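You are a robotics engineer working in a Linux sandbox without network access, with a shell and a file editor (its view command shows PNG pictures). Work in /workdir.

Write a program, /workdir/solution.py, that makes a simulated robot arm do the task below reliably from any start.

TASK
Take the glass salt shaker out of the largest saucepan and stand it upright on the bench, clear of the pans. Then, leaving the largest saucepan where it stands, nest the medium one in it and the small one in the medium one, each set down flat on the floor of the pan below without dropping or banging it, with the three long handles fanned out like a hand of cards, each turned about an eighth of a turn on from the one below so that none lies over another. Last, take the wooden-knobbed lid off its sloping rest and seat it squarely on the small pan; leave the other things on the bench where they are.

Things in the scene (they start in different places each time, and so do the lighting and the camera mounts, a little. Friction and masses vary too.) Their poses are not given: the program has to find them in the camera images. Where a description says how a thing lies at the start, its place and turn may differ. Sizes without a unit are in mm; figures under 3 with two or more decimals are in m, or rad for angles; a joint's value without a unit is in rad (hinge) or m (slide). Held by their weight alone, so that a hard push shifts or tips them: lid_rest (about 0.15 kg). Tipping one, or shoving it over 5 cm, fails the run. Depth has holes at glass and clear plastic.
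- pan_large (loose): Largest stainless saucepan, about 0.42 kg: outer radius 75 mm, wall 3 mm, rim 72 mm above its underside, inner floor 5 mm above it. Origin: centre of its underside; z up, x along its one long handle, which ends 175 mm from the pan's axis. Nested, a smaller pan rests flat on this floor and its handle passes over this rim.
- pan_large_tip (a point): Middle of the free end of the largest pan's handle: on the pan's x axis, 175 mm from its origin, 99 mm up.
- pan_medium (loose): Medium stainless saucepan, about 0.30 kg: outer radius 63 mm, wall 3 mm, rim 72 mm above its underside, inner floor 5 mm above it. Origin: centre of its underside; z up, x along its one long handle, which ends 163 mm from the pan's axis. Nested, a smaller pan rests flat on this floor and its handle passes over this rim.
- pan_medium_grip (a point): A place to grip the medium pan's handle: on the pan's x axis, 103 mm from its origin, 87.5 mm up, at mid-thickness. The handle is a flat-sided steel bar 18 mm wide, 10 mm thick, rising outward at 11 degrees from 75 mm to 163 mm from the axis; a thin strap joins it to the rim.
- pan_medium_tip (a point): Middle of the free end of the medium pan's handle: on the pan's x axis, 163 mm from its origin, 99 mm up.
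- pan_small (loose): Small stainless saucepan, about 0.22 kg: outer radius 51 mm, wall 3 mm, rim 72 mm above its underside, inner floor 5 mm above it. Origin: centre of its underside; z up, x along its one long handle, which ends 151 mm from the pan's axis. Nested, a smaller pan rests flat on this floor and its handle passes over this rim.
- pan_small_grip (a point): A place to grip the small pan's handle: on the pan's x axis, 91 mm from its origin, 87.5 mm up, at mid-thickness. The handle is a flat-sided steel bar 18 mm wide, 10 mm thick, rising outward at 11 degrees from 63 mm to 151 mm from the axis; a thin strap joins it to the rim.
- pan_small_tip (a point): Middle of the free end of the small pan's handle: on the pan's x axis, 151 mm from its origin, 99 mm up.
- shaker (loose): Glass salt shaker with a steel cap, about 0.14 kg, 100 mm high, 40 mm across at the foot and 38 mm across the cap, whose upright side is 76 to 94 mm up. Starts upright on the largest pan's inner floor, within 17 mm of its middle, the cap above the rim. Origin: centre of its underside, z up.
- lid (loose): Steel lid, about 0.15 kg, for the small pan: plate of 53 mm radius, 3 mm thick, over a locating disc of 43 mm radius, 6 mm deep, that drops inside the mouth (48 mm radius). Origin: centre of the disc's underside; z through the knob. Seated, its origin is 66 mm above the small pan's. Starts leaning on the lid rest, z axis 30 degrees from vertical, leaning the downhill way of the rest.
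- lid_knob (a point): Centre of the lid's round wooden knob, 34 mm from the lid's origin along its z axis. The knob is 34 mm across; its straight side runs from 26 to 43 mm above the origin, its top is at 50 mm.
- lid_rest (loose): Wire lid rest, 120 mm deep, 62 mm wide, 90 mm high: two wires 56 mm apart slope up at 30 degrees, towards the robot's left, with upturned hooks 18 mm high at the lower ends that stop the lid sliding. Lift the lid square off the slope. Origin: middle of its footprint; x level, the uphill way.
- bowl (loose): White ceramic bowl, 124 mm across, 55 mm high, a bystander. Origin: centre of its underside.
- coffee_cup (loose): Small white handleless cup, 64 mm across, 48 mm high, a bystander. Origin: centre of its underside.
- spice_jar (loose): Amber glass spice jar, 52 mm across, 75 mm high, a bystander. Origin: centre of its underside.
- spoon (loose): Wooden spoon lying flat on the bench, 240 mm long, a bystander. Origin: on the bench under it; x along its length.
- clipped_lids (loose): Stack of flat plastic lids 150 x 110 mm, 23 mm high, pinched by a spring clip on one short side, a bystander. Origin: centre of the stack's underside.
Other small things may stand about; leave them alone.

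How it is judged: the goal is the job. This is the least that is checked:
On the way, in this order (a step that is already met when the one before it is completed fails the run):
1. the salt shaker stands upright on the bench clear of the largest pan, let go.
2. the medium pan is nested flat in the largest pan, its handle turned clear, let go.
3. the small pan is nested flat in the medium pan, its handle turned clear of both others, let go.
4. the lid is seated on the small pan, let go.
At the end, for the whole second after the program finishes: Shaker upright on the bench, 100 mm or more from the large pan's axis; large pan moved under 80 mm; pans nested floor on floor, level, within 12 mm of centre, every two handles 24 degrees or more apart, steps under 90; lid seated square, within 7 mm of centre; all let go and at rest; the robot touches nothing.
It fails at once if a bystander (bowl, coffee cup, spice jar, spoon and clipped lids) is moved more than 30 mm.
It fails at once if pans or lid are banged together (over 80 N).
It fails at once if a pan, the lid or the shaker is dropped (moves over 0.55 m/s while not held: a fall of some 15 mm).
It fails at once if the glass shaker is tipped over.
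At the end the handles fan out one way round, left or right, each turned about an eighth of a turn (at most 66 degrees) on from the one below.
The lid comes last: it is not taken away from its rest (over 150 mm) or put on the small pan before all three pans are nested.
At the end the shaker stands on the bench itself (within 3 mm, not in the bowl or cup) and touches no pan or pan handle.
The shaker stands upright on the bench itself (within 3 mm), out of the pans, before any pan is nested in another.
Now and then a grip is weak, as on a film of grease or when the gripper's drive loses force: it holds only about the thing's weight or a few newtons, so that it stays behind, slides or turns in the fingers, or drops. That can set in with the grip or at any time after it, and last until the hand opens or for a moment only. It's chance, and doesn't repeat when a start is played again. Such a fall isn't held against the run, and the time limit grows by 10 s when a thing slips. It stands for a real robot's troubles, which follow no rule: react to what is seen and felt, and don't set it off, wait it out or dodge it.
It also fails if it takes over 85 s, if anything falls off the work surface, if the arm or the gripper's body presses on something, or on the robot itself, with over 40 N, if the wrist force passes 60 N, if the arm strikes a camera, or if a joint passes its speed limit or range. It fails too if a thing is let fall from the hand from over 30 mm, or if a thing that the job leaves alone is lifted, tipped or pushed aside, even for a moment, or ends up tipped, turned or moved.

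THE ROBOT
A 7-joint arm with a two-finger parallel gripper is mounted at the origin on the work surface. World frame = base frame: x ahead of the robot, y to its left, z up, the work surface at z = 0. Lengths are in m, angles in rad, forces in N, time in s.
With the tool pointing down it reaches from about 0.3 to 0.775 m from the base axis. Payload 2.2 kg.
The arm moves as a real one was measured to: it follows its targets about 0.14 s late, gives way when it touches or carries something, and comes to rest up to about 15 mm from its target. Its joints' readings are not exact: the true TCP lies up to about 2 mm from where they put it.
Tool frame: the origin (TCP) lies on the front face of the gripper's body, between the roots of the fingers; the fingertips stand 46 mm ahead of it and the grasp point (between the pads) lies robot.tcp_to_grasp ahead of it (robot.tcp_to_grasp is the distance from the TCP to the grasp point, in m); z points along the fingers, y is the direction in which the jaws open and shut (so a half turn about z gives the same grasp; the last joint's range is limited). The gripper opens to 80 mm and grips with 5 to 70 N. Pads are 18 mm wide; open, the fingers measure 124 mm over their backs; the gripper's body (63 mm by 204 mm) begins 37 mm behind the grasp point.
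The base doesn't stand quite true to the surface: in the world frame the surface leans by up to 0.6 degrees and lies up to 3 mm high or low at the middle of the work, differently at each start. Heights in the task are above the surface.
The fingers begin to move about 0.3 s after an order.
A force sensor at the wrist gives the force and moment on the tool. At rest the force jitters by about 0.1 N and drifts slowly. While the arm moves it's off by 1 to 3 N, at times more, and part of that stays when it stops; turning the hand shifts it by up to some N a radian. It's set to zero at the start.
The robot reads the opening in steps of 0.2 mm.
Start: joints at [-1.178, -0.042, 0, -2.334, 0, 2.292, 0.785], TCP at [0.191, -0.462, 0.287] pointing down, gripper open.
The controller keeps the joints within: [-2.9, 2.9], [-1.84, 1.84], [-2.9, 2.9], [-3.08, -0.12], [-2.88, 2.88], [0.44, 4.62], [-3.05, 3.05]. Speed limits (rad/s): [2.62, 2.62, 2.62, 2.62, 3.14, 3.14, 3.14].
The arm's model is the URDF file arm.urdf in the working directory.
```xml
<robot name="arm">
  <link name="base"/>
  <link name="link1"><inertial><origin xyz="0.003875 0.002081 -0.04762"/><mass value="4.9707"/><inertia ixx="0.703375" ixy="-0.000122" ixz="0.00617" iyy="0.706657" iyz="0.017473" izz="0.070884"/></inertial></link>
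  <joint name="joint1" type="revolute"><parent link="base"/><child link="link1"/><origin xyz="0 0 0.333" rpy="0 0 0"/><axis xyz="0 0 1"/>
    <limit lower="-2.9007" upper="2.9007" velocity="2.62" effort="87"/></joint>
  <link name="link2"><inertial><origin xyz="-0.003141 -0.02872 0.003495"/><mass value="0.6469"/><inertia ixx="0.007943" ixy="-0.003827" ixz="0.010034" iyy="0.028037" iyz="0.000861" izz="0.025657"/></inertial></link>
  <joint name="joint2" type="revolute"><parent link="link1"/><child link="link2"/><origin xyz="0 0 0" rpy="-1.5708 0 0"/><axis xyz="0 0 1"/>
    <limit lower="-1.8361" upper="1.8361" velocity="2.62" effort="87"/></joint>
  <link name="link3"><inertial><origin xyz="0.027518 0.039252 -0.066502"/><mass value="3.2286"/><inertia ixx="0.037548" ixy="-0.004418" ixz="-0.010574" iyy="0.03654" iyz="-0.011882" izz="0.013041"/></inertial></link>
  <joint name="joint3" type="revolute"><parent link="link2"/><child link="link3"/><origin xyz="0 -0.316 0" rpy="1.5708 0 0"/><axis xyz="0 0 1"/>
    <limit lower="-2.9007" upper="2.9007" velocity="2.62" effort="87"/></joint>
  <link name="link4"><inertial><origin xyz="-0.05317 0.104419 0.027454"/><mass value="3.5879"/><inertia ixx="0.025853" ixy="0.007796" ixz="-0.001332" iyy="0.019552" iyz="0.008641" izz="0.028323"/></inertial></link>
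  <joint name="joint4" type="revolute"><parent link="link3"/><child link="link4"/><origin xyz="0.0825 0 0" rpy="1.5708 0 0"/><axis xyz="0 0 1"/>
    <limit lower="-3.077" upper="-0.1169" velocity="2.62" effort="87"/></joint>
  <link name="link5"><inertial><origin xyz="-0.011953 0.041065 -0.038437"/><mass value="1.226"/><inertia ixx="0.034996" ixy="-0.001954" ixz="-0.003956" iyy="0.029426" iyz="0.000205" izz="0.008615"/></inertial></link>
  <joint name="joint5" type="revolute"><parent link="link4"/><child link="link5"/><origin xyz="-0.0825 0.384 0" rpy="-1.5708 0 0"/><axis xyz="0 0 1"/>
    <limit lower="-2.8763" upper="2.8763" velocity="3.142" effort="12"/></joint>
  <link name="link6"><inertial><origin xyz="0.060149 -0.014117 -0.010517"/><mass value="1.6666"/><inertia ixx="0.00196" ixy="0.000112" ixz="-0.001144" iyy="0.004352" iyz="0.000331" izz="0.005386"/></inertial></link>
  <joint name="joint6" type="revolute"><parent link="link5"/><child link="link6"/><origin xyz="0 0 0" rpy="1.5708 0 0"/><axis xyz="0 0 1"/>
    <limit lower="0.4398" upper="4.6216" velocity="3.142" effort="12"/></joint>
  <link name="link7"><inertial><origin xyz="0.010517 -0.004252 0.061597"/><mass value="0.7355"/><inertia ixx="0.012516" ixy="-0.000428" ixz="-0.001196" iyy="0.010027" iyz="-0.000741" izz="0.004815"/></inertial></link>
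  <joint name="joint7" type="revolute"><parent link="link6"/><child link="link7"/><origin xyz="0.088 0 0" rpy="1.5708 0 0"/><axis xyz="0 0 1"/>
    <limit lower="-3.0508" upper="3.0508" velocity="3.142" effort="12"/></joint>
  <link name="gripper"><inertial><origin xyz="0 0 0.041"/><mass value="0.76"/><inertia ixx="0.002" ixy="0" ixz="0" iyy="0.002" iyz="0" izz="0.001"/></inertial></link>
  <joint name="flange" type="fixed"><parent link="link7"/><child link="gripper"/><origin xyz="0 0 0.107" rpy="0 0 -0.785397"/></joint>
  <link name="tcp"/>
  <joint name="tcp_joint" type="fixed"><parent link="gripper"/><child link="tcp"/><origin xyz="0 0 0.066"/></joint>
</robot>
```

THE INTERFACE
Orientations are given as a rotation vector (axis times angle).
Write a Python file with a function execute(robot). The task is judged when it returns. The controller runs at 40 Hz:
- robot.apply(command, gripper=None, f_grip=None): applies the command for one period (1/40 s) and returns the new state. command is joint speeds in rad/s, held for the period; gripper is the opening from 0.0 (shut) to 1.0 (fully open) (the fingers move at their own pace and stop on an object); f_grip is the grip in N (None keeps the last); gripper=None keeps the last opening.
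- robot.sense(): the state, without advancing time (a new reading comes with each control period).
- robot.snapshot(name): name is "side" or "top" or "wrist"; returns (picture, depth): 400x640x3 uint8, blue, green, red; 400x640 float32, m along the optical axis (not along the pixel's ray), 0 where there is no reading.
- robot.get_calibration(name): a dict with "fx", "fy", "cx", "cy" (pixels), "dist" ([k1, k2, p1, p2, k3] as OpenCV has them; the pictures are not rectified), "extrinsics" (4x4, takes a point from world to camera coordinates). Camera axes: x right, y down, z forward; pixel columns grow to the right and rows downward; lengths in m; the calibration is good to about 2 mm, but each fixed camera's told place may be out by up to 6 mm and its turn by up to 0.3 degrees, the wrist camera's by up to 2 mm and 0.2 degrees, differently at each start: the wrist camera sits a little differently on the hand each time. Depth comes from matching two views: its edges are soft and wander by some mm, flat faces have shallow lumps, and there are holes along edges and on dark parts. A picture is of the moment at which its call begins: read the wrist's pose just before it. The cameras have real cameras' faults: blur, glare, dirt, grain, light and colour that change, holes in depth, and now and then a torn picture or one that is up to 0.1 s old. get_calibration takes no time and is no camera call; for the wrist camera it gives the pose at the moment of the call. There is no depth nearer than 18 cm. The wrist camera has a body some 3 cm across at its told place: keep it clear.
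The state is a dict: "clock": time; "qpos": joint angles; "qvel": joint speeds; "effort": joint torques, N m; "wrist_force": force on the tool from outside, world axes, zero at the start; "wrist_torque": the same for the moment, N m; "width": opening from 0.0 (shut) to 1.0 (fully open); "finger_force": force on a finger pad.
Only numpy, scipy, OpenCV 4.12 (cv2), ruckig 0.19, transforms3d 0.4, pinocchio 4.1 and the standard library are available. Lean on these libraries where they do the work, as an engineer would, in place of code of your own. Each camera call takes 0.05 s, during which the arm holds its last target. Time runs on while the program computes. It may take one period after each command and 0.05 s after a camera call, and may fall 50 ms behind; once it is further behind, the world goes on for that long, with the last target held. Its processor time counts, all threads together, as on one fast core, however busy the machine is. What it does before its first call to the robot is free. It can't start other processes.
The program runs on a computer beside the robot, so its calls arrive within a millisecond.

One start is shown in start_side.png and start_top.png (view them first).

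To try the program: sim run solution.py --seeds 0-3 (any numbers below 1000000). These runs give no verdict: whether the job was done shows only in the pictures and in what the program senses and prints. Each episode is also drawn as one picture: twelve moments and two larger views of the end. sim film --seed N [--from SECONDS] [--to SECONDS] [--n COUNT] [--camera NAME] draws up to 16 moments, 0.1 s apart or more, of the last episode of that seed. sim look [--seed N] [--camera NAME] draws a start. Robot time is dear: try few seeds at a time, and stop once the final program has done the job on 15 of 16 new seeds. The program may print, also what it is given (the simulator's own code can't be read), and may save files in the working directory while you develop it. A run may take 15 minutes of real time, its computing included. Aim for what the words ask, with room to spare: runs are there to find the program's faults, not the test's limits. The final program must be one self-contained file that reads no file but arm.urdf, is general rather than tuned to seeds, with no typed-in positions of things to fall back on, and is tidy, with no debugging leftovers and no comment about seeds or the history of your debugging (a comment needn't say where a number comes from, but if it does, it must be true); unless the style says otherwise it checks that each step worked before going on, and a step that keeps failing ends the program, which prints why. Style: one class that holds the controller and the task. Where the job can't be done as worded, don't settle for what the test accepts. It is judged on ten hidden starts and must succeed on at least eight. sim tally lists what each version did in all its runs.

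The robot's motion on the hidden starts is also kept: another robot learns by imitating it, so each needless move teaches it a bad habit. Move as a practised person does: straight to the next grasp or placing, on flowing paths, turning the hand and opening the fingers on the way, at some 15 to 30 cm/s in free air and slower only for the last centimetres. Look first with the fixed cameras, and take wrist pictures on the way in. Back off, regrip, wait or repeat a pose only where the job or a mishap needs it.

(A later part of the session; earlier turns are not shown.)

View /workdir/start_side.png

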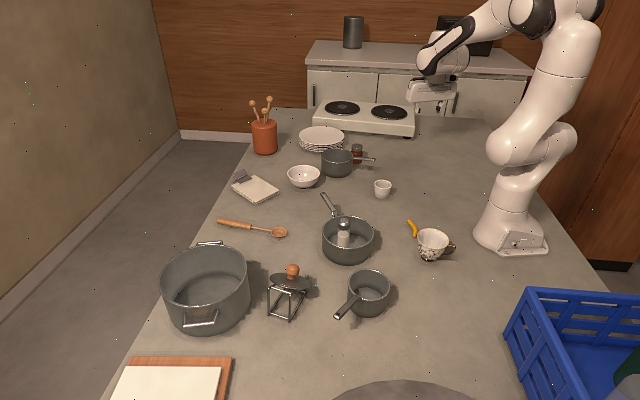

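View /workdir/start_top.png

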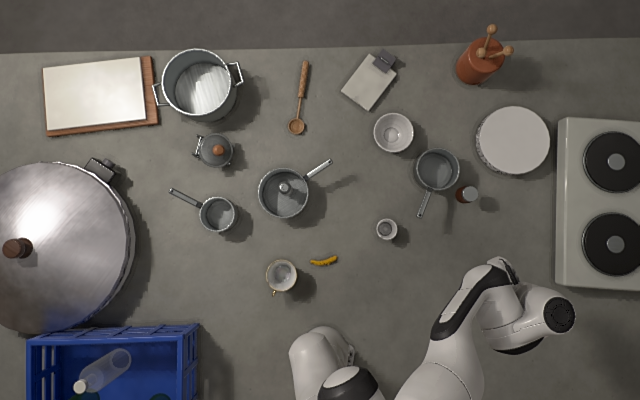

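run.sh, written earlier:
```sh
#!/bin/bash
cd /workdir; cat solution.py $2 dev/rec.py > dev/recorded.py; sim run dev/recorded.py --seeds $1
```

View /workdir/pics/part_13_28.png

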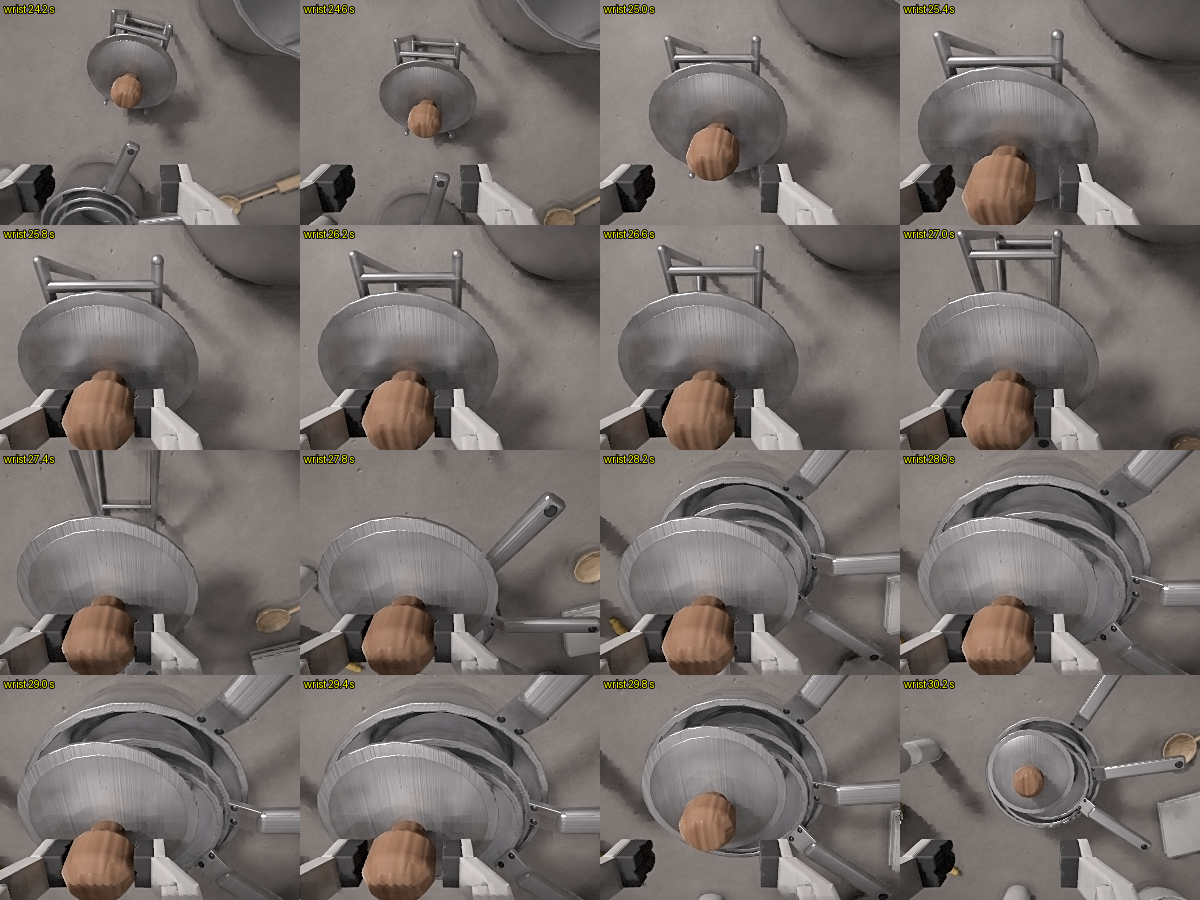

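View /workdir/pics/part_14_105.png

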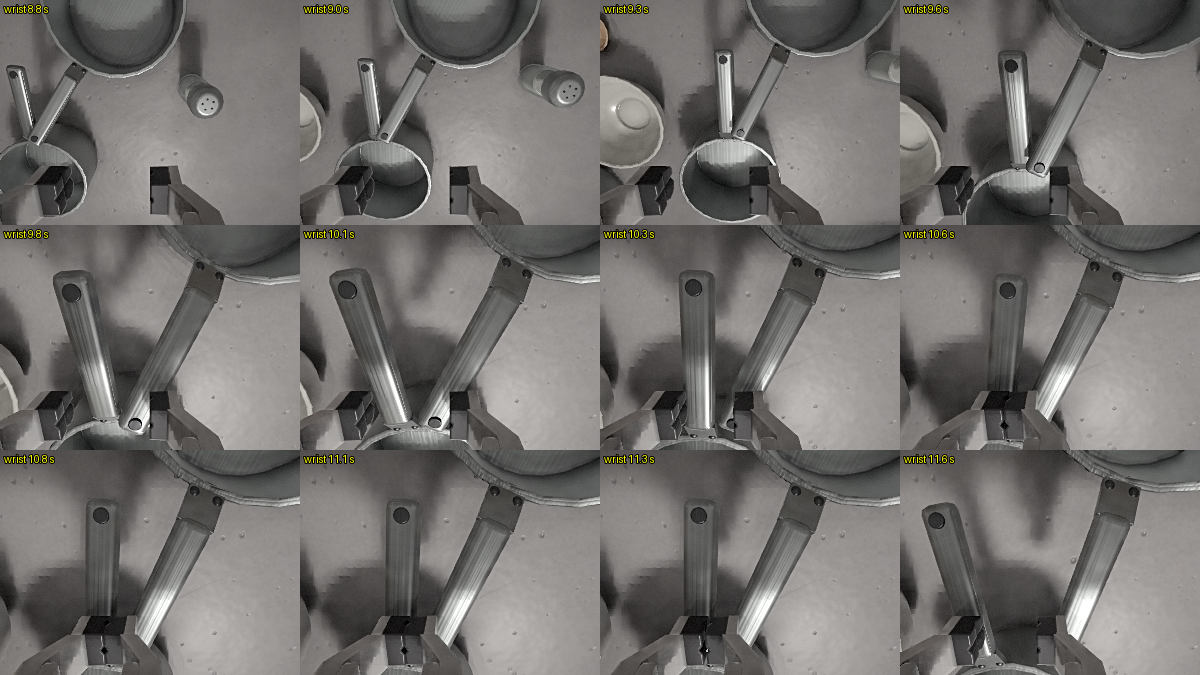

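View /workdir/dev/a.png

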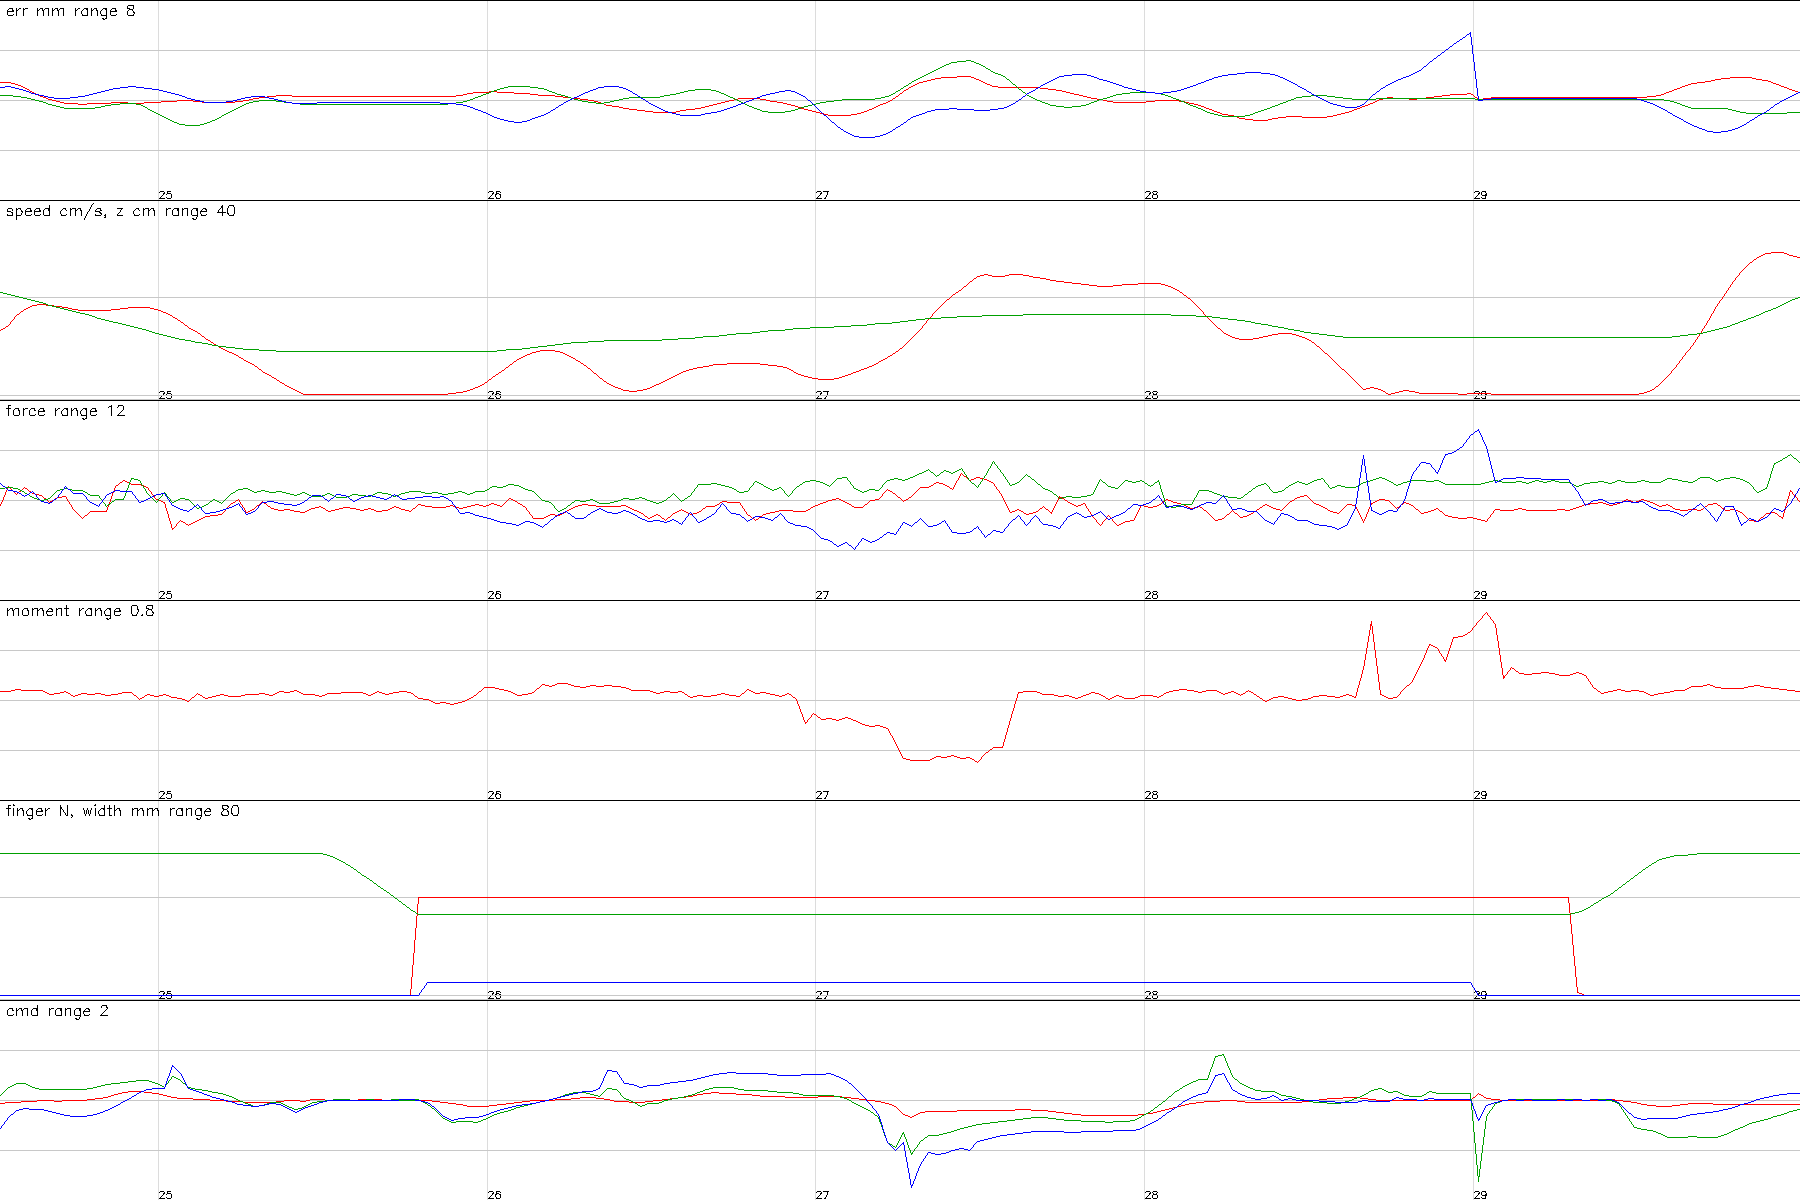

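```bash
cd /workdir && PYTHONPATH=dev:$PYTHONPATH python3 - <<'E'
from ed import *
between("    def hand_outline","    @staticmethod\n    def lean",'''    def hand_outline(width, room=FINGER_ROOM):
        """Points on the gripper's body, the camera, the wrist, and the fingers as they close."""
        def block(*spans):
            return list(product(*(np.linspace(a, b, int(abs(b - a) / 0.016) + 2) for a, b in spans)))
        points = block((-.032, .032), (-.102, .102), (.037, .037))
        points += block((-.032, .032), (-.102, .102), (.09, .09))
        points += block((.05, .086), (-.04, -.006), (.065, .065))
        points += block((-.05, .05), (-.05, .05), (.15, .15))
        for side in (-1, 1):
            points += block((-.009, .009), (side * width / 2, side * ((width + room) / 2 + .018)),
                            (-.009, .020))
        return np.unique(points, axis=0)

''')
rep("self.hand_outline(thing.width + FINGER_ROOM)","self.hand_outline(thing.width)")
rep("def hand_outline(width, room=FINGER_ROOM)","def hand_outline(width)")
rep("(width + room) / 2","(width + FINGER_ROOM) / 2")
rep("return 30 * (1 - self.clearance(tree, outline, start, end) / 0.02) ** 2","return 60 * (1 - self.clearance(tree, outline, start, end) / 0.02) ** 3")
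rep("start, end=None, enough=0.02):","start, end=None, enough=0.02, step=0.018):")
rep("int(np.ceil(travel / 0.018)) + 1)","int(np.ceil(travel / step)) + 1)")
between("    def way_out","    def overlap",'''    def way_out(self, thing, start, tree, outline):
        """Waypoints that free a thing to be lifted: square off its slope, out from under a handle."""
        def gap(way):
            least = need
            for leg in zip(way, way[1:] + [way[-1] + 0.11 * UP]):
                if least > best[0]:
                    least = min(least, self.clearance(tree, outline, *leg, enough=need, step=0.007))
            return least

        if thing is self.shaker:
            return [start]
        sloping, axes = thing.pose[4:].any(), self.rotation(thing.pose)
        lifts = [start + self.off_slope(thing.pose, distance)
                 for distance in ((0.025, 0.016, 0.008) if sloping else (0.006,))]
        ways = [[lift] for lift in lifts] + [
            [lift, lift + np.r_[far * axes @ [np.cos(heading), np.sin(heading), 0], 0, 0, 0]]
            for far, lift, heading in product(np.arange(0.012, 0.09, 0.012), lifts, np.arange(12) * np.pi / 6)]
        need, best = min(0.009, self.clearance(tree, outline, lifts[-1]) - 0.001), (-1.0, None)
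        for way in ways:
            best = max(best, (gap(lifts[-1:] + way), way), key=lambda option: option[0])
            if best[0] >= need:
                break
        return [start] + (best[1] if sloping or len(best[1]) > 1 else [])

''')
rep("up, over = (np.r_[pose[:2], height, pose[3], end[4:]] for pose in (way[-1], end))","up, over = (np.r_[pose[:2], height, pose[3:]] for pose in (way[-1], end))")
rep("""        if np.linalg.norm(grasp[4:]) > LEVEL or""","""        tree = self.obstacles(thing, self.poses())
        if self.clearance(tree, self.hand_outline(thing.width), grasp) < 0.010:
            self.opening = thing.width + 0.6 * FINGER_ROOM
        if np.linalg.norm(grasp[4:]) > LEVEL or""")
save()
E
cat > dev/t16.py <<'E'
import sys,time; sys.path.insert(0,'.')
from solution import *
from armsim import Fake
import pickle
np.set_printoptions(precision=1,suppress=True,linewidth=220)
def load(k,T):
    L=pickle.load(open(f'runs/r{k}.pkl','rb')); r=Fake(); c=PanNester(r); c.tick=lambda **k:0
    cur=[None]; r.get_calibration=lambda n:cur[0][2]; r.snapshot=lambda n:(np.zeros((400,640,3),'u1'),cur[0][4]/np.float32(2e4))
    cur[0]=L['pics'][0]; c.rays['top']=c.pixel_rays('top',1); c.survey(); N={t.name:t for t in c.things}; c.clutter=L['clutter']; c.bench=L['bench']
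    cur[0]=L['pics'][-1]; c.rays['wrist']=c.pixel_rays('wrist',3)
    for i,n,p0,(s,p) in L['fits']:
        if s and L['pics'][i][1]['clock']<T: N[n].pose=p.copy(); p=N[n].pose; p[4:]*=np.linalg.norm(p[4:])>LEVEL
    def view(t): cur[0]=min(L['pics'],key=lambda p:abs(p[1]['clock']-t)); return c.wrist_view()
    return c,view
if __name__=='__main__':
    c,view=load(32,9.5); P=c.poses(); tree=c.obstacles(c.medium,P)
    for p,h,a,b in sorted(c.ways_to_move(c.medium,P,c.goal_of(c.medium,P,-.785)),key=lambda w:w[0])[:8]:
        t=time.time(); c.hold=h; w=c.way_out(c.medium,a,tree,c.carried_outline(c.medium)); print(round(p,1),round((h.point[0]-.063)*1e3),h.upright,np.degrees(a[3]).round(),round(c.clearance(tree,c.hand_outline(.018),a)*1e3,1),[(x-a)[:3]*1e3 for x in w],round(time.time()-t,2))
    c,view=load(33,25); P=c.poses(); tree=c.obstacles(c.lid,P)
    for p,h,a,b in sorted(c.ways_to_move(c.lid,P,c.goal_of(c.lid,P,0)),key=lambda w:w[0])[:3]:
        t=time.time(); c.hold=h; o=c.carried_outline(c.lid); w=c.carry_path(c.lid,a,b,o); print(round(p,1),h.upright,np.degrees(a[3]).round(),[((x-a)[:3]*1e3,b) for x,_,b in w],round(time.time()-t,2),c.clearance(tree,o,w[-3][0],w[-2][0],step=.003))
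    c,view=load(33,31.6)
    for t in (31.4,32.75,34.25):
        v=view(t); keep=c.poses()
        for pan in c.things[:3]:
            s,p=c.fit(pan,pan.pose,v); print(t,pan.name,s,(p-keep[pan])[:3]*1e3,np.degrees(p[3]-keep[pan][3]).round())
        R=[]
        for sh in product((-.02,0,.02),repeat=2):
            for pan in c.things[:3]: pan.pose=keep[pan]+np.r_[sh,0,0,0,0]
            s,p=c.fit(c.large,c.large.pose,v); R.append((int(s),(p-keep[c.large])[:2]*1e3))
        print(R)
        for pan in c.things: pan.pose=keep[pan]
E
OMP_NUM_THREADS=1 python3 dev/t16.py
```

```text
44.5 34 0.0 79.0 1.9 [array([0., 0., 0.])] 0.01
45.7 84 0.35 79.0 3.1 [array([0., 0., 0.])] 0.01
47.0 84 0.0 79.0 2.2 [array([0., 0., 0.])] 0.01
47.1 66 0.0 79.0 1.8 [array([0., 0., 0.])] 0.01
47.2 34 0.35 79.0 2.2 [array([0., 0., 0.])] 0.01
48.2 34 0.0 -101.0 1.9 [array([0., 0., 0.])] 0.01
48.8 84 0.0 -101.0 2.2 [array([0., 0., 0.])] 0.01
49.5 66 0.0 -101.0 1.8 [array([0., 0., 0.])] 0.01
15.4 0.2660043668463395 65.0 [(array([-3.5, -7.3, 13.8]), 0.25), (array([-3.5, -7.3, 83.1]), 0.3), (array([-101.3, -199.8,   83.1]), 0.5)] 0.04 0.011503468391271419
15.4 0.2660043668463395 65.0 [(array([-3.5, -7.3, 13.8]), 0.25), (array([-3.5, -7.3, 83.1]), 0.3), (array([-101.3, -199.8,   83.1]), 0.5)] 0.03 0.011503468391271419
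15.6 0.2660043668463395 65.0 [(array([-3.5, -7.3, 13.8]), 0.25), (array([-3.5, -7.3, 83.1]), 0.3), (array([-101.3, -199.8,   83.1]), 0.5)] 0.02 0.011503468391271419
31.4 large pan 0 [ 1.3 -4.6  7.6] -0.0
31.4 medium pan 0 [ 1.4 -3.9  2.2] 0.0
31.4 small pan 0 [ 13.7 -20.5   5.5] 1.0
[(0, array([ -7. , -14.6])), (0, array([-3.3, -7.7])), (0, array([-4.4, -4. ])), (0, array([ 10.6, -19.4])), (0, array([ 1.3, -4.6])), (0, array([6.3, 0.3])), (0, array([ 17.9, -22.8])), (0, array([ 11.7, -15.4])), (0, array([12.7,  2. ]))]
32.75 large pan 0 [ 3.4 -9.3  8.7] -0.0
32.75 medium pan 0 [ 4.9 -6.9  1.5] 0.0
32.75 small pan 0 [ 2.3 -9.3 21.6] 2.0
[(0, array([ -0.5, -14.9])), (0, array([ -2.5, -10.2])), (0, array([-4.5, -1.7])), (0, array([  7.6, -20.2])), (0, array([ 3.4, -9.3])), (0, array([ 2.8, -0.7])), (0, array([ 26.5, -18.4])), (0, array([ 17.1, -14.4])), (0, array([14.9,  2. ]))]
34.25 large pan 0 [  4.6 -12.    9.6] 0.0
34.25 medium pan 0 [ 2.5 -4.3  4.5] 0.0
34.25 small pan 0 [0. 0. 0.] 0.0
[(0, array([ -1.9, -14.3])), (0, array([-2. , -9.7])), (0, array([-3.4,  0.4])), (0, array([  8.7, -20.5])), (0, array([  4.6, -12. ])), (0, array([3.9, 0. ])), (0, array([ 32.3, -19.1])), (0, array([ 10.3, -14.9])), (0, array([5.5, 1.4]))]
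```

```bash
cd /workdir && PYTHONPATH=dev:$PYTHONPATH python3 - <<'E'
from ed import *
rep("def hand_outline(width):","def hand_outline(thing):")
rep("""        for side in (-1, 1):
            points += block((-.009, .009), (side * width / 2, side * ((width + FINGER_ROOM) / 2 + .018)),
                            (-.009, .020))
""","""        opening = thing.width + (TIGHT_ROOM if thing.has_handle else FINGER_ROOM)
        for side in (-1, 1):
            points += block((-.009, .009), (side * thing.width / 2, side * (opening / 2 + .018)),
                            (-.009, .020))
""")
rep("self.hand_outline(thing.width)","self.hand_outline(thing)")
rep("""        if self.clearance(tree, self.hand_outline(thing), grasp) < 0.010:
            self.opening = thing.width + 0.6 * FINGER_ROOM
""","""        if thing.has_handle and self.clearance(tree, self.hand_outline(thing), grasp) < 0.015:
            self.opening = thing.width + TIGHT_ROOM
""")
rep("LEVEL = np","TIGHT_ROOM = 0.013   # or this much, round a handle with something close beside it\nLEVEL = np")
rep("def find(self, thing):","def find(self, thing, heights=(0.23, 0.31, 0.39)):")
rep("for height in (0.23, 0.31, 0.39):","for height in heights:")
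rep("self.find(top)","self.find(top, heights=[0.25])")
save()
E
sed -i 's/c.hand_outline(th.width+FINGER_ROOM)/c.hand_outline(th)/; s/c.hand_outline(.018)/c.hand_outline(c.medium)/' dev/t3.py dev/t12.py dev/t16.py
sed -i 's/for th,(hold,pick,place) in zip(todo,st):/for i,th in enumerate(todo):\n        if i: st=c.plan(todo[i:])\n        hold,pick,place=st[0]/; s/p\[-2\]\[0\])\*1e3/p[-2][0],step=.005)*1e3/' dev/t3.py
OMP_NUM_THREADS=1 python3 dev/t16.py | head -8;  for i in 0 1 2 3 4; do OMP_NUM_THREADS=1 python3 dev/t3.py $((i*10)) $((i*10+10)) > /tmp/t3_$i.txt & done; wait; cat /tmp/t3_?.txt
```

```text
39.9 66 0.0 79.0 2.8 [array([0., 0., 0.])] 0.01
42.3 66 0.0 -101.0 2.8 [array([0., 0., 0.])] 0.01
43.1 34 0.0 79.0 2.1 [array([0., 0., 0.])] 0.0
43.7 48 0.35 79.0 2.8 [array([0., 0., 0.])] 0.0
45.4 84 0.0 79.0 2.4 [array([0., 0., 0.])] 0.0
46.7 34 0.0 -101.0 2.1 [array([0., 0., 0.])] 0.0
46.8 84 0.35 79.0 3.0 [array([0., 0., 0.])] 0.01
47.2 84 0.0 -101.0 2.4 [array([0., 0., 0.])] 0.0
0 0.20s fan  45 det0.53 |sh 20 20 n2 h182 up 6 |me 20 18 n2 h189 up20 g34 |sm 20 20 n2 h221 up20 g48 |li 20 19 n3 h152 up20
1 0.32s fan  45 det0.48 |sh 19 18 n2 h182 up 6 |me 20 18 n2 h189 up20 g34 |sm 20 20 n2 h196 up20 g48 |li 20 18 n3 h175 up12
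2 0.40s fan -45 det0.42 |sh 19 20 n2 h176 up 6 |me 20 18 n2 h206 up20 g34 |sm 20 20 n2 h190 up20 g48 |li 20 19 n3 h145 up20
3 0.41s fan -45 det0.51 |sh 20 20 n2 h174 up 6 |me 20 18 n4 h215 up19 g34 |sm 20 20 n2 h190 up20 g48 |li 20 17 n3 h145 up20 L
4 0.49s fan -45 det0.53 |sh 20 19 n2 h178 up 6 |me 20 18 n2 h184 up20 g34 |sm 20 20 n2 h215 up13 g48 |li 20 19 n3 h146 up20
5 0.21s fan  45 det0.55 |sh 19 17 n2 h178 up 6 |me 20 18 n2 h186 up20 g34 |sm 20 20 n2 h193 up20 g48 |li 20 19 n3 h148 up20
6 0.38s fan -45 det0.48 |sh 19 20 n2 h182 up 6 |me 20 18 n2 h187 up20 g34 |sm 20 20 n2 h203 up20 g48 |li 20 19 n3 h150 up20
7 0.44s fan -45 det0.50 |sh 20 16 n2 h205 up 6 |me 20 18 n2 h187 up20 g34 |sm 20 20 n2 h195 up14 g48 |li 20 17 n3 h174 up20
8 0.38s fan -45 det0.51 |sh 20 20 n2 h184 up 6 |me 20 18 n2 h190 up20 g34 |sm 20 20 n2 h198 up20 g48 |li 20 19 n3 h177 up20
9 0.18s fan -45 det0.49 |sh 14 20 n2 h182 up 6 |me 20 18 n2 h212 up20 g34 |sm 20 20 n2 h196 up20 g48 |li 20 19 n3 h167 up20
10 0.28s fan -45 det0.53 |sh 15 20 n2 h187 up 6 |me 20 18 n2 h192 up17 g34 |sm 20 20 n2 h200 up20 g48 |li 20 19 n3 h155 up20
11 0.24s fan  45 det0.45 |sh 19 20 n2 h179 up 6 |me 20 18 n2 h215 up14 g34 |sm 20 20 n2 h191 up20 g48 |li 20 19 n3 h170 up20
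12 0.37s fan  45 det0.51 |sh 20 20 n2 h179 up 6 |me 20 18 n2 h185 up20 g34 |sm 20 20 n2 h200 up20 g48 |li 20 19 n3 h147 up20
13 0.45s fan -45 det0.42 |sh 15 20 n2 h184 up 6 |me 20 18 n2 h192 up20 g34 |sm 20 20 n2 h199 up20 g48 |li 20 19 n3 h170 up20
14 0.35s fan  45 det0.49 |sh 19 20 n2 h200 up 6 |me 20 18 n2 h181 up20 g34 |sm 20 20 n2 h221 up20 g48 |li 20 19 n3 h144 up20
15 0.19s fan -45 det0.49 |sh 15 20 n2 h175 up 6 |me 20 18 n2 h184 up20 g34 |sm 20 20 n2 h191 up12 g48 |li 20 19 n3 h146 up20
16 0.45s fan -45 det0.46 |sh 20 20 n2 h168 up 6 |me 20 18 n2 h174 up20 g34 |sm 20 20 n2 h181 up20 g48 |li 20 19 n3 h136 up20
17 0.41s fan -45 det0.54 |sh 16 20 n2 h179 up 6 |me 20 18 n2 h218 up20 g34 |sm 20 20 n2 h194 up20 g48 |li 20 17 n3 h165 up20
18 0.31s fan -45 det0.50 |sh 19 20 n2 h169 up 6 |me 20 18 n2 h175 up20 g34 |sm 20 20 n2 h183 up20 g48 |li 20 16 n3 h162 up20
19 1.04s fan -45 det0.54 |sh 16 20 n2 h178 up 6 |me 20 18 n2 h193 up20 g34 |sm 20 20 n2 h193 up20 g48 |li 16 17 n3 h172 up 9 L
20 0.40s fan  45 det0.51 |sh 19 20 n2 h167 up 6 |me 20 18 n2 h175 up13 g34 |sm 20 20 n2 h191 up20 g48 |li 20 17 n3 h170 up20 L
21 0.61s fan  53 det0.49 |sh 18 19 n2 h200 up 6 |me 20 18 n2 h222 up20 g34 |sm 20 20 n2 h214 up20 g48 |li 20 19 n3 h153 up20
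22 0.18s fan  45 det0.52 |sh 16 20 n2 h178 up 6 |me 20 18 n2 h183 up20 g34 |sm 20 16 n2 h188 up20 g34 |li 20 19 n3 h146 up20
23 0.23s fan  45 det0.47 |sh 20 20 n2 h180 up 6 |me 18 18 n2 h203 up13 g34 |sm 20 20 n2 h195 up20 g48 |li 20 16 n3 h166 up20
24 0.50s fan -45 det0.47 |sh 17 20 n2 h172 up 6 |me 20 18 n2 h195 up11 g34 |sm 20 20 n2 h187 up20 g48 |li 20 19 n3 h166 up20
25 0.37s fan  45 det0.52 |sh 18 20 n2 h182 up 6 |me 20 18 n2 h213 up20 g34 |sm 20 20 n2 h229 up20 g48 |li 20 17 n3 h160 up20
26 0.37s fan -45 det0.53 |sh 19 20 n2 h180 up 6 |me 20 18 n2 h218 up12 g34 |sm 20 16 n2 h191 up20 g34 |li 20 17 n3 h164 up20
27 0.26s fan  45 det0.50 |sh 18 19 n2 h193 up 6 |me 19 18 n2 h230 up20 g34 |sm 20 20 n2 h206 up20 g48 |li 20 17 n3 h161 up20 L
28 0.48s fan -45 det0.48 |sh 19 20 n2 h174 up 6 |me 20 20 n2 h184 up20 g48 |sm 20 20 n2 h189 up20 g48 |li 20 19 n3 h144 up20
29 0.20s fan -45 det0.54 |sh 18 20 n2 h181 up 6 |me 20 18 n2 h203 up20 g34 |sm 20 20 n2 h219 up20 g48 |li 20 19 n3 h150 up20
30 0.42s fan  45 det0.53 |sh 20 20 n2 h184 up 6 |me 20 18 n2 h223 up13 g34 |sm 20 20 n2 h199 up20 g48 |li 20 19 n3 h154 up20
31 0.19s fan  45 det0.50 |sh 19 20 n2 h178 up 6 |me 20 18 n2 h182 up20 g34 |sm 20 20 n2 h206 up20 g48 |li 17 19 n3 h145 up20
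32 0.39s fan  45 det0.50 |sh 20 20 n2 h178 up 6 |me 20 18 n2 h216 up20 g34 |sm 20 20 n2 h192 up20 g48 |li 20 19 n3 h146 up20
33 0.37s fan  45 det0.51 |sh 17 18 n2 h181 up 6 |me 20 18 n2 h187 up20 g34 |sm 20 20 n2 h219 up20 g48 |li 20 19 n3 h166 up20
34 0.38s fan -45 det0.51 |sh 16 20 n2 h183 up 6 |me 20 18 n2 h221 up20 g34 |sm 20 20 n2 h197 up20 g48 |li 20 18 n3 h160 up20
35 0.30s fan -45 det0.43 |sh 15 17 n2 h172 up 6 |me 20 18 n2 h178 up20 g34 |sm 20 20 n2 h186 up20 g48 |li 20 19 n3 h141 up20
36 0.27s fan -45 det0.55 |sh 16 20 n2 h175 up 6 |me 20 18 n2 h212 up14 g34 |sm 20 20 n2 h188 up20 g48 |li 20 19 n3 h143 up20
37 0.30s fan -45 det0.50 |sh 19 20 n2 h183 up 6 |me 20 18 n2 h206 up20 g34 |sm 20 20 n2 h206 up20 g48 |li 20 19 n3 h153 up20
38 0.23s fan  45 det0.49 |sh 17 20 n2 h179 up 6 |me 20 18 n2 h209 up20 g34 |sm 20 20 n2 h193 up20 g48 |li 20 18 n3 h148 up20
39 0.24s fan -45 det0.48 |sh 16 19 n2 h183 up 6 |me 20 18 n4 h204 up13 g34 |sm 20 20 n2 h196 up20 g48 |li 20 19 n3 h183 up20
40 0.32s fan  45 det0.56 |sh 19 20 n2 h179 up 6 |me 20 18 n2 h184 up20 g34 |sm 20 20 n2 h191 up20 g48 |li 20 19 n3 h146 up20
41 0.28s fan  45 det0.41 |sh 19 20 n2 h183 up 6 |me 20 18 n2 h190 up20 g34 |sm 20 20 n2 h198 up20 g48 |li 20 19 n3 h177 up20
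42 0.35s fan -45 det0.46 |sh 19 20 n2 h179 up 6 |me 20 18 n2 h218 up20 g34 |sm 20 20 n2 h194 up15 g48 |li 20 19 n3 h148 up20
43 0.41s fan  45 det0.54 |sh 18 16 n2 h177 up 6 |me 20 18 n2 h216 up20 g34 |sm 20 20 n2 h191 up20 g48 |li 20 17 n3 h162 up20
44 0.30s fan  45 det0.48 |sh 19 20 n2 h183 up 6 |me 20 18 n2 h197 up20 g34 |sm 20 20 n2 h197 up12 g48 |li 16 17 n3 h175 up20 L
45 0.22s fan  45 det0.56 |sh 17 20 n2 h170 up 6 |me 20 18 n2 h192 up20 g34 |sm 20 20 n2 h183 up20 g48 |li 20 19 n3 h138 up20
46 0.31s fan -45 det0.46 |sh 16 20 n2 h177 up 6 |me 20 18 n2 h217 up20 g34 |sm 20 16 n2 h206 up20 g34 |li 20 19 n3 h147 up20
47 0.34s fan -45 det0.48 |sh 19 20 n2 h173 up 6 |me 20 18 n2 h180 up20 g34 |sm 20 20 n2 h211 up20 g48 |li 20 17 n3 h142 up20 L
48 0.34s fan -45 det0.48 |sh 17 20 n2 h175 up 6 |me 20 20 n2 h193 up20 g48 |sm 20 20 n2 h182 up20 g48 |li 20 19 n3 h161 up20
49 0.27s fan -45 det0.47 |sh 19 20 n2 h184 up 6 |me 20 18 n2 h191 up20 g34 |sm 20 20 n2 h231 up20 g48 |li 20 19 n3 h153 up20
```

```bash
cd /workdir && PYTHONPATH=dev:$PYTHONPATH python3 - <<'E'
from ed import *
between("    def clearance","    def goal_of",'''    def gaps(self, tree, outline, start, end=None, enough=0.02, step=0.018):
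        """For each point of an outline taken straight from start to end, its least gap to the obstacles."""
        end = start if end is None else end
        travel = np.linalg.norm(end[:3] - start[:3]) + 0.15 * abs(end[3] - start[3])
        poses = np.linspace(start, end, int(np.ceil(travel / step)) + 1)
        gaps = tree.query([self.to_world(pose, outline) for pose in poses], distance_upper_bound=enough)[0]
        return gaps.min(axis=0, initial=enough)

    def clearance(self, tree, outline, *span, **options):
        return self.gaps(tree, outline, *span, **options).min()

''')
rep("""            return 60 * (1 - self.clearance(tree, outline, start, end) / 0.02) ** 3""","""            gaps = self.gaps(tree, outline, start, end)
            return 40 * (1 - gaps.min() / 0.02) ** 2.5 + 4 * np.sum(gaps < 0.006)""")
save()
E
OMP_NUM_THREADS=1 python3 dev/t16.py | head -11; dev/run.sh 105,28 | tee /tmp/o.txt; python3 dev/ends.py $(grep -o '/workdir/pics/[^ ]*png' /tmp/o.txt); python3 dev/marg.py 34 35;  grep -h "lower\|see_hold\|carry_path \['[ml]" ev/r3[45].txt | cut -c1-180
```

View /workdir/dev/a.png

```text
45.6 84 0.0 79.0 2.4 [array([0., 0., 0.])] 0.01
47.3 84 0.0 -101.0 2.4 [array([0., 0., 0.])] 0.01
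48.5 84 0.35 79.0 3.0 [array([0., 0., 0.])] 0.01
54.4 34 0.0 79.0 2.1 [array([0., 0., 0.])] 0.01
57.3 66 0.0 79.0 2.8 [array([0., 0., 0.])] 0.01
58.0 34 0.0 -101.0 2.1 [array([0., 0., 0.])] 0.01
59.7 66 0.0 -101.0 2.8 [array([0., 0., 0.])] 0.01
63.0 66 0.35 79.0 1.8 [array([0., 0., 0.])] 0.01
13.8 0.2660043668463395 65.0 [(array([-3.5, -7.3, 13.8]), 0.25), (array([-3.5, -7.3, 83.1]), 0.3), (array([-101.3, -199.8,   83.1]), 0.5)] 0.04 0.011503468391271419
13.9 0.2660043668463395 65.0 [(array([-3.5, -7.3, 13.8]), 0.25), (array([-3.5, -7.3, 83.1]), 0.3), (array([-101.3, -199.8,   83.1]), 0.5)] 0.04 0.011503468391271419
14.1 0.2660043668463395 65.0 [(array([-3.5, -7.3, 13.8]), 0.25), (array([-3.5, -7.3, 83.1]), 0.3), (array([-101.3, -199.8,   83.1]), 0.5)] 0.04 0.011503468391271419
seed 105: ran (30.4 s, 1.2 s of it while the program computed)
  peaks (forces smoothed over 0.04 s; joint_speed as a share of its limit): {'wrist_N': 5.47, 'joint_speed': 0.62}
  printed:
    record 35 pics 27 final (from large): [ -0.5  -1.5   5.1 -45.8] [ -0.6  -0.    9.9 -89.9] [186.7 -38.4  -1.  -52. ] [  -1.1    1.7   75.5 -132. ]
seed 28: ran (31.53 s, 0.81 s of it while the program computed)
  peaks (forces smoothed over 0.04 s; joint_speed as a share of its limit): {'wrist_N': 4.35, 'joint_speed': 0.74}
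  printed:
    record 34 pics 27 final (from large): [  0.8  -0.9   5.5 -44.6] [  1.4   0.5  10.6 -89.6] [-152.2   63.    -1.1  -56. ] [   1.1    0.9   76.  -176. ]
seed 28 drawn, picture: /workdir/pics/film_97_28.png
seed 105 drawn, picture: /workdir/pics/film_97_105.png
2 run
34 {'medium pan': (0.88, 0.95), 'small pan': (0.72, 1.13)}
35 {'medium pan': (0.95, 1.18), 'small pan': (0.89, 1.11)}
  5.30-  6.65 lower ['shaker'] 111ms (None, ([-0.6, -0. , -1.4]))
 10.08- 10.08 carry_path ['medium pan'] 63ms [(([416.6, 374.2, 192.7]), 0.5), (([598.2, 131.6, 192.7]), 0.5)]
 11.98- 13.28 lower ['medium pan'] 108ms (None, ([ 0.2, -0.7,  1.2]))
 19.78- 21.08 lower ['small pan'] 105ms (None, ([-0.2,  0.3, -0.2]))
 25.43- 25.43 carry_path ['lid'] 18ms [(([599.7, 301.8, 110.4]), 0.25), (([599.7, 301.8, 171.9]), 0.3), (([504.4, 113.6, 171.9]), 0.5)]
 27.61- 28.76 lower ['lid'] 94ms (None, ([-0.3, -0.4, -0.9]))
  5.53-  6.86 lower ['shaker'] 111ms (None, ([ 0.2, -0.4, -1.2]))
  9.72-  9.72 carry_path ['medium pan'] 44ms [(([520.4, 178.2, 228.7]), 0.65), (([560.7, 126.3, 228.7]), 0.65)]
 11.25- 12.80 lower ['medium pan'] 127ms (None, ([ 0.1,  0. , -0.3]))
 19.48- 20.82 lower ['small pan'] 100ms (None, ([-0.4,  0.4, -1.2]))
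 24.20- 24.20 carry_path ['lid'] 48ms [(([ 595.7, -199.6,  110.4]), 0.25), (([ 595.7, -199.6,  165.6]), 0.4), (([414.2, 108.4, 165.6]), 0.5)]
 26.73- 27.65 lower ['lid'] 74ms (None, ([-0.5,  0.1,  3.8]))
```

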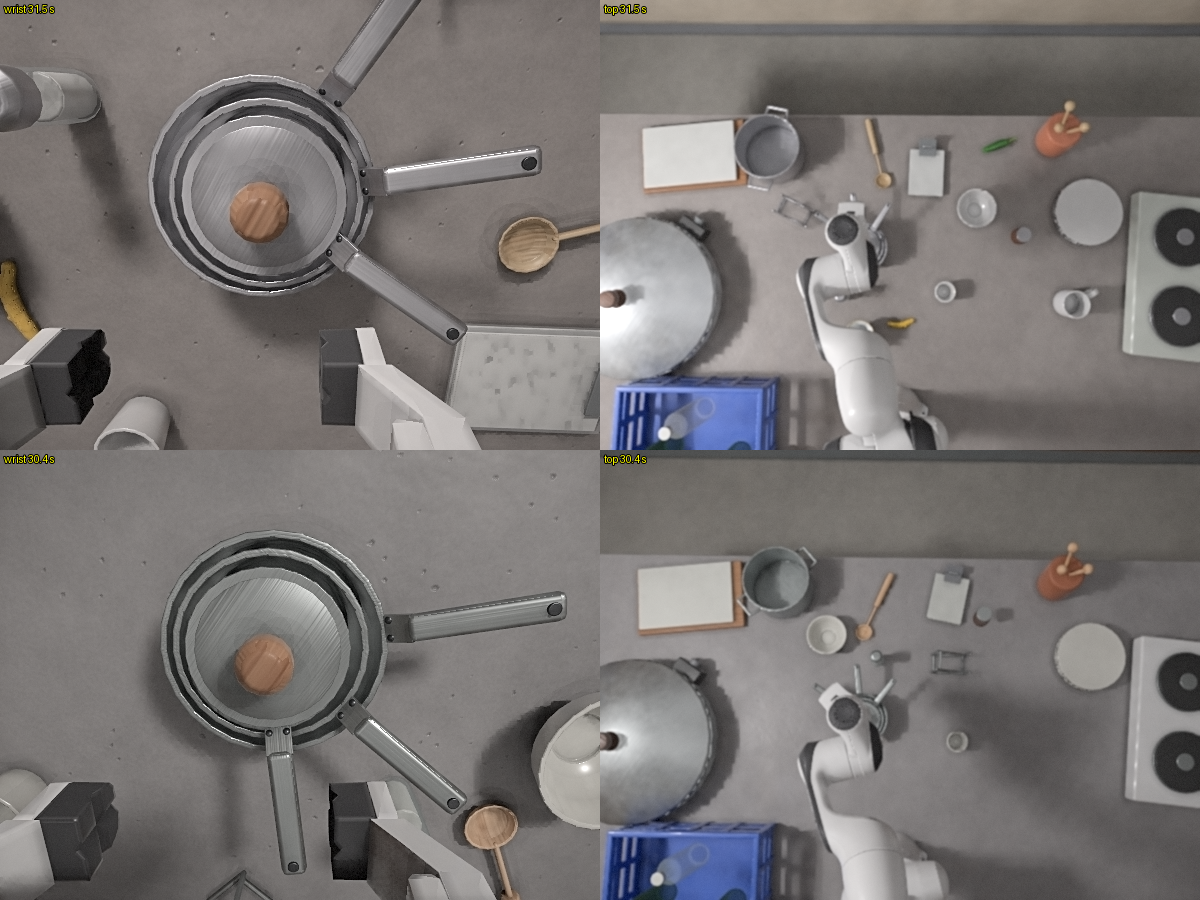

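```bash
cd /workdir && python3 dev/plot.py 35 24.5 28.6; sim tally | tail -2; cat ev/r{17,18,19,21,22,23,24,25,26,27,28,30,31,32}.txt | grep "lower.*None" | sed 's/.*lower//' | awk '{print $1,$NF}' | tr -d "[]()'" | sort -k1,1 -k2,2g | tr '\n' ';'
```

View /workdir/dev/a.png

```text
version 15, dev/recorded.py: 2 runs, on seeds 28,105; peak wrist force 6 N, highest fall 0 mm, largest shift of a thing to be left alone 1 mm
The program as it stands hasn't run.
lid ;lid ;lid -1.4;lid -1.4;lid -0.9;lid -0.7;lid -0.5;lid -0.5;lid -0.3;lid -0.1;lid 0.1;lid 0.3;lid 1.1;lid 1.1;lid 3.8;medium ;medium -0.5;medium -0.4;medium -0.3;medium -0.1;medium 0.3;medium 0.4;medium 0.4;medium 0.6;medium 0.7;medium 0.7;medium 0.8;medium 0.9;medium 2.4;shaker -2.7;shaker -1.6;shaker -1.5;shaker -1.5;shaker -1.5;shaker -1.3;shaker -1.1;shaker -0.9;shaker -0.9;shaker -0.9;shaker -0.6;shaker -0.4;shaker -0.3;shaker 1.9;small ;small ;small -1.5;small -1.4;small -0.7;small -0.5;small -0.4;small -0.4;small -0.4;small -0.2;small 0.3;small 0.3;small 2.3;
```

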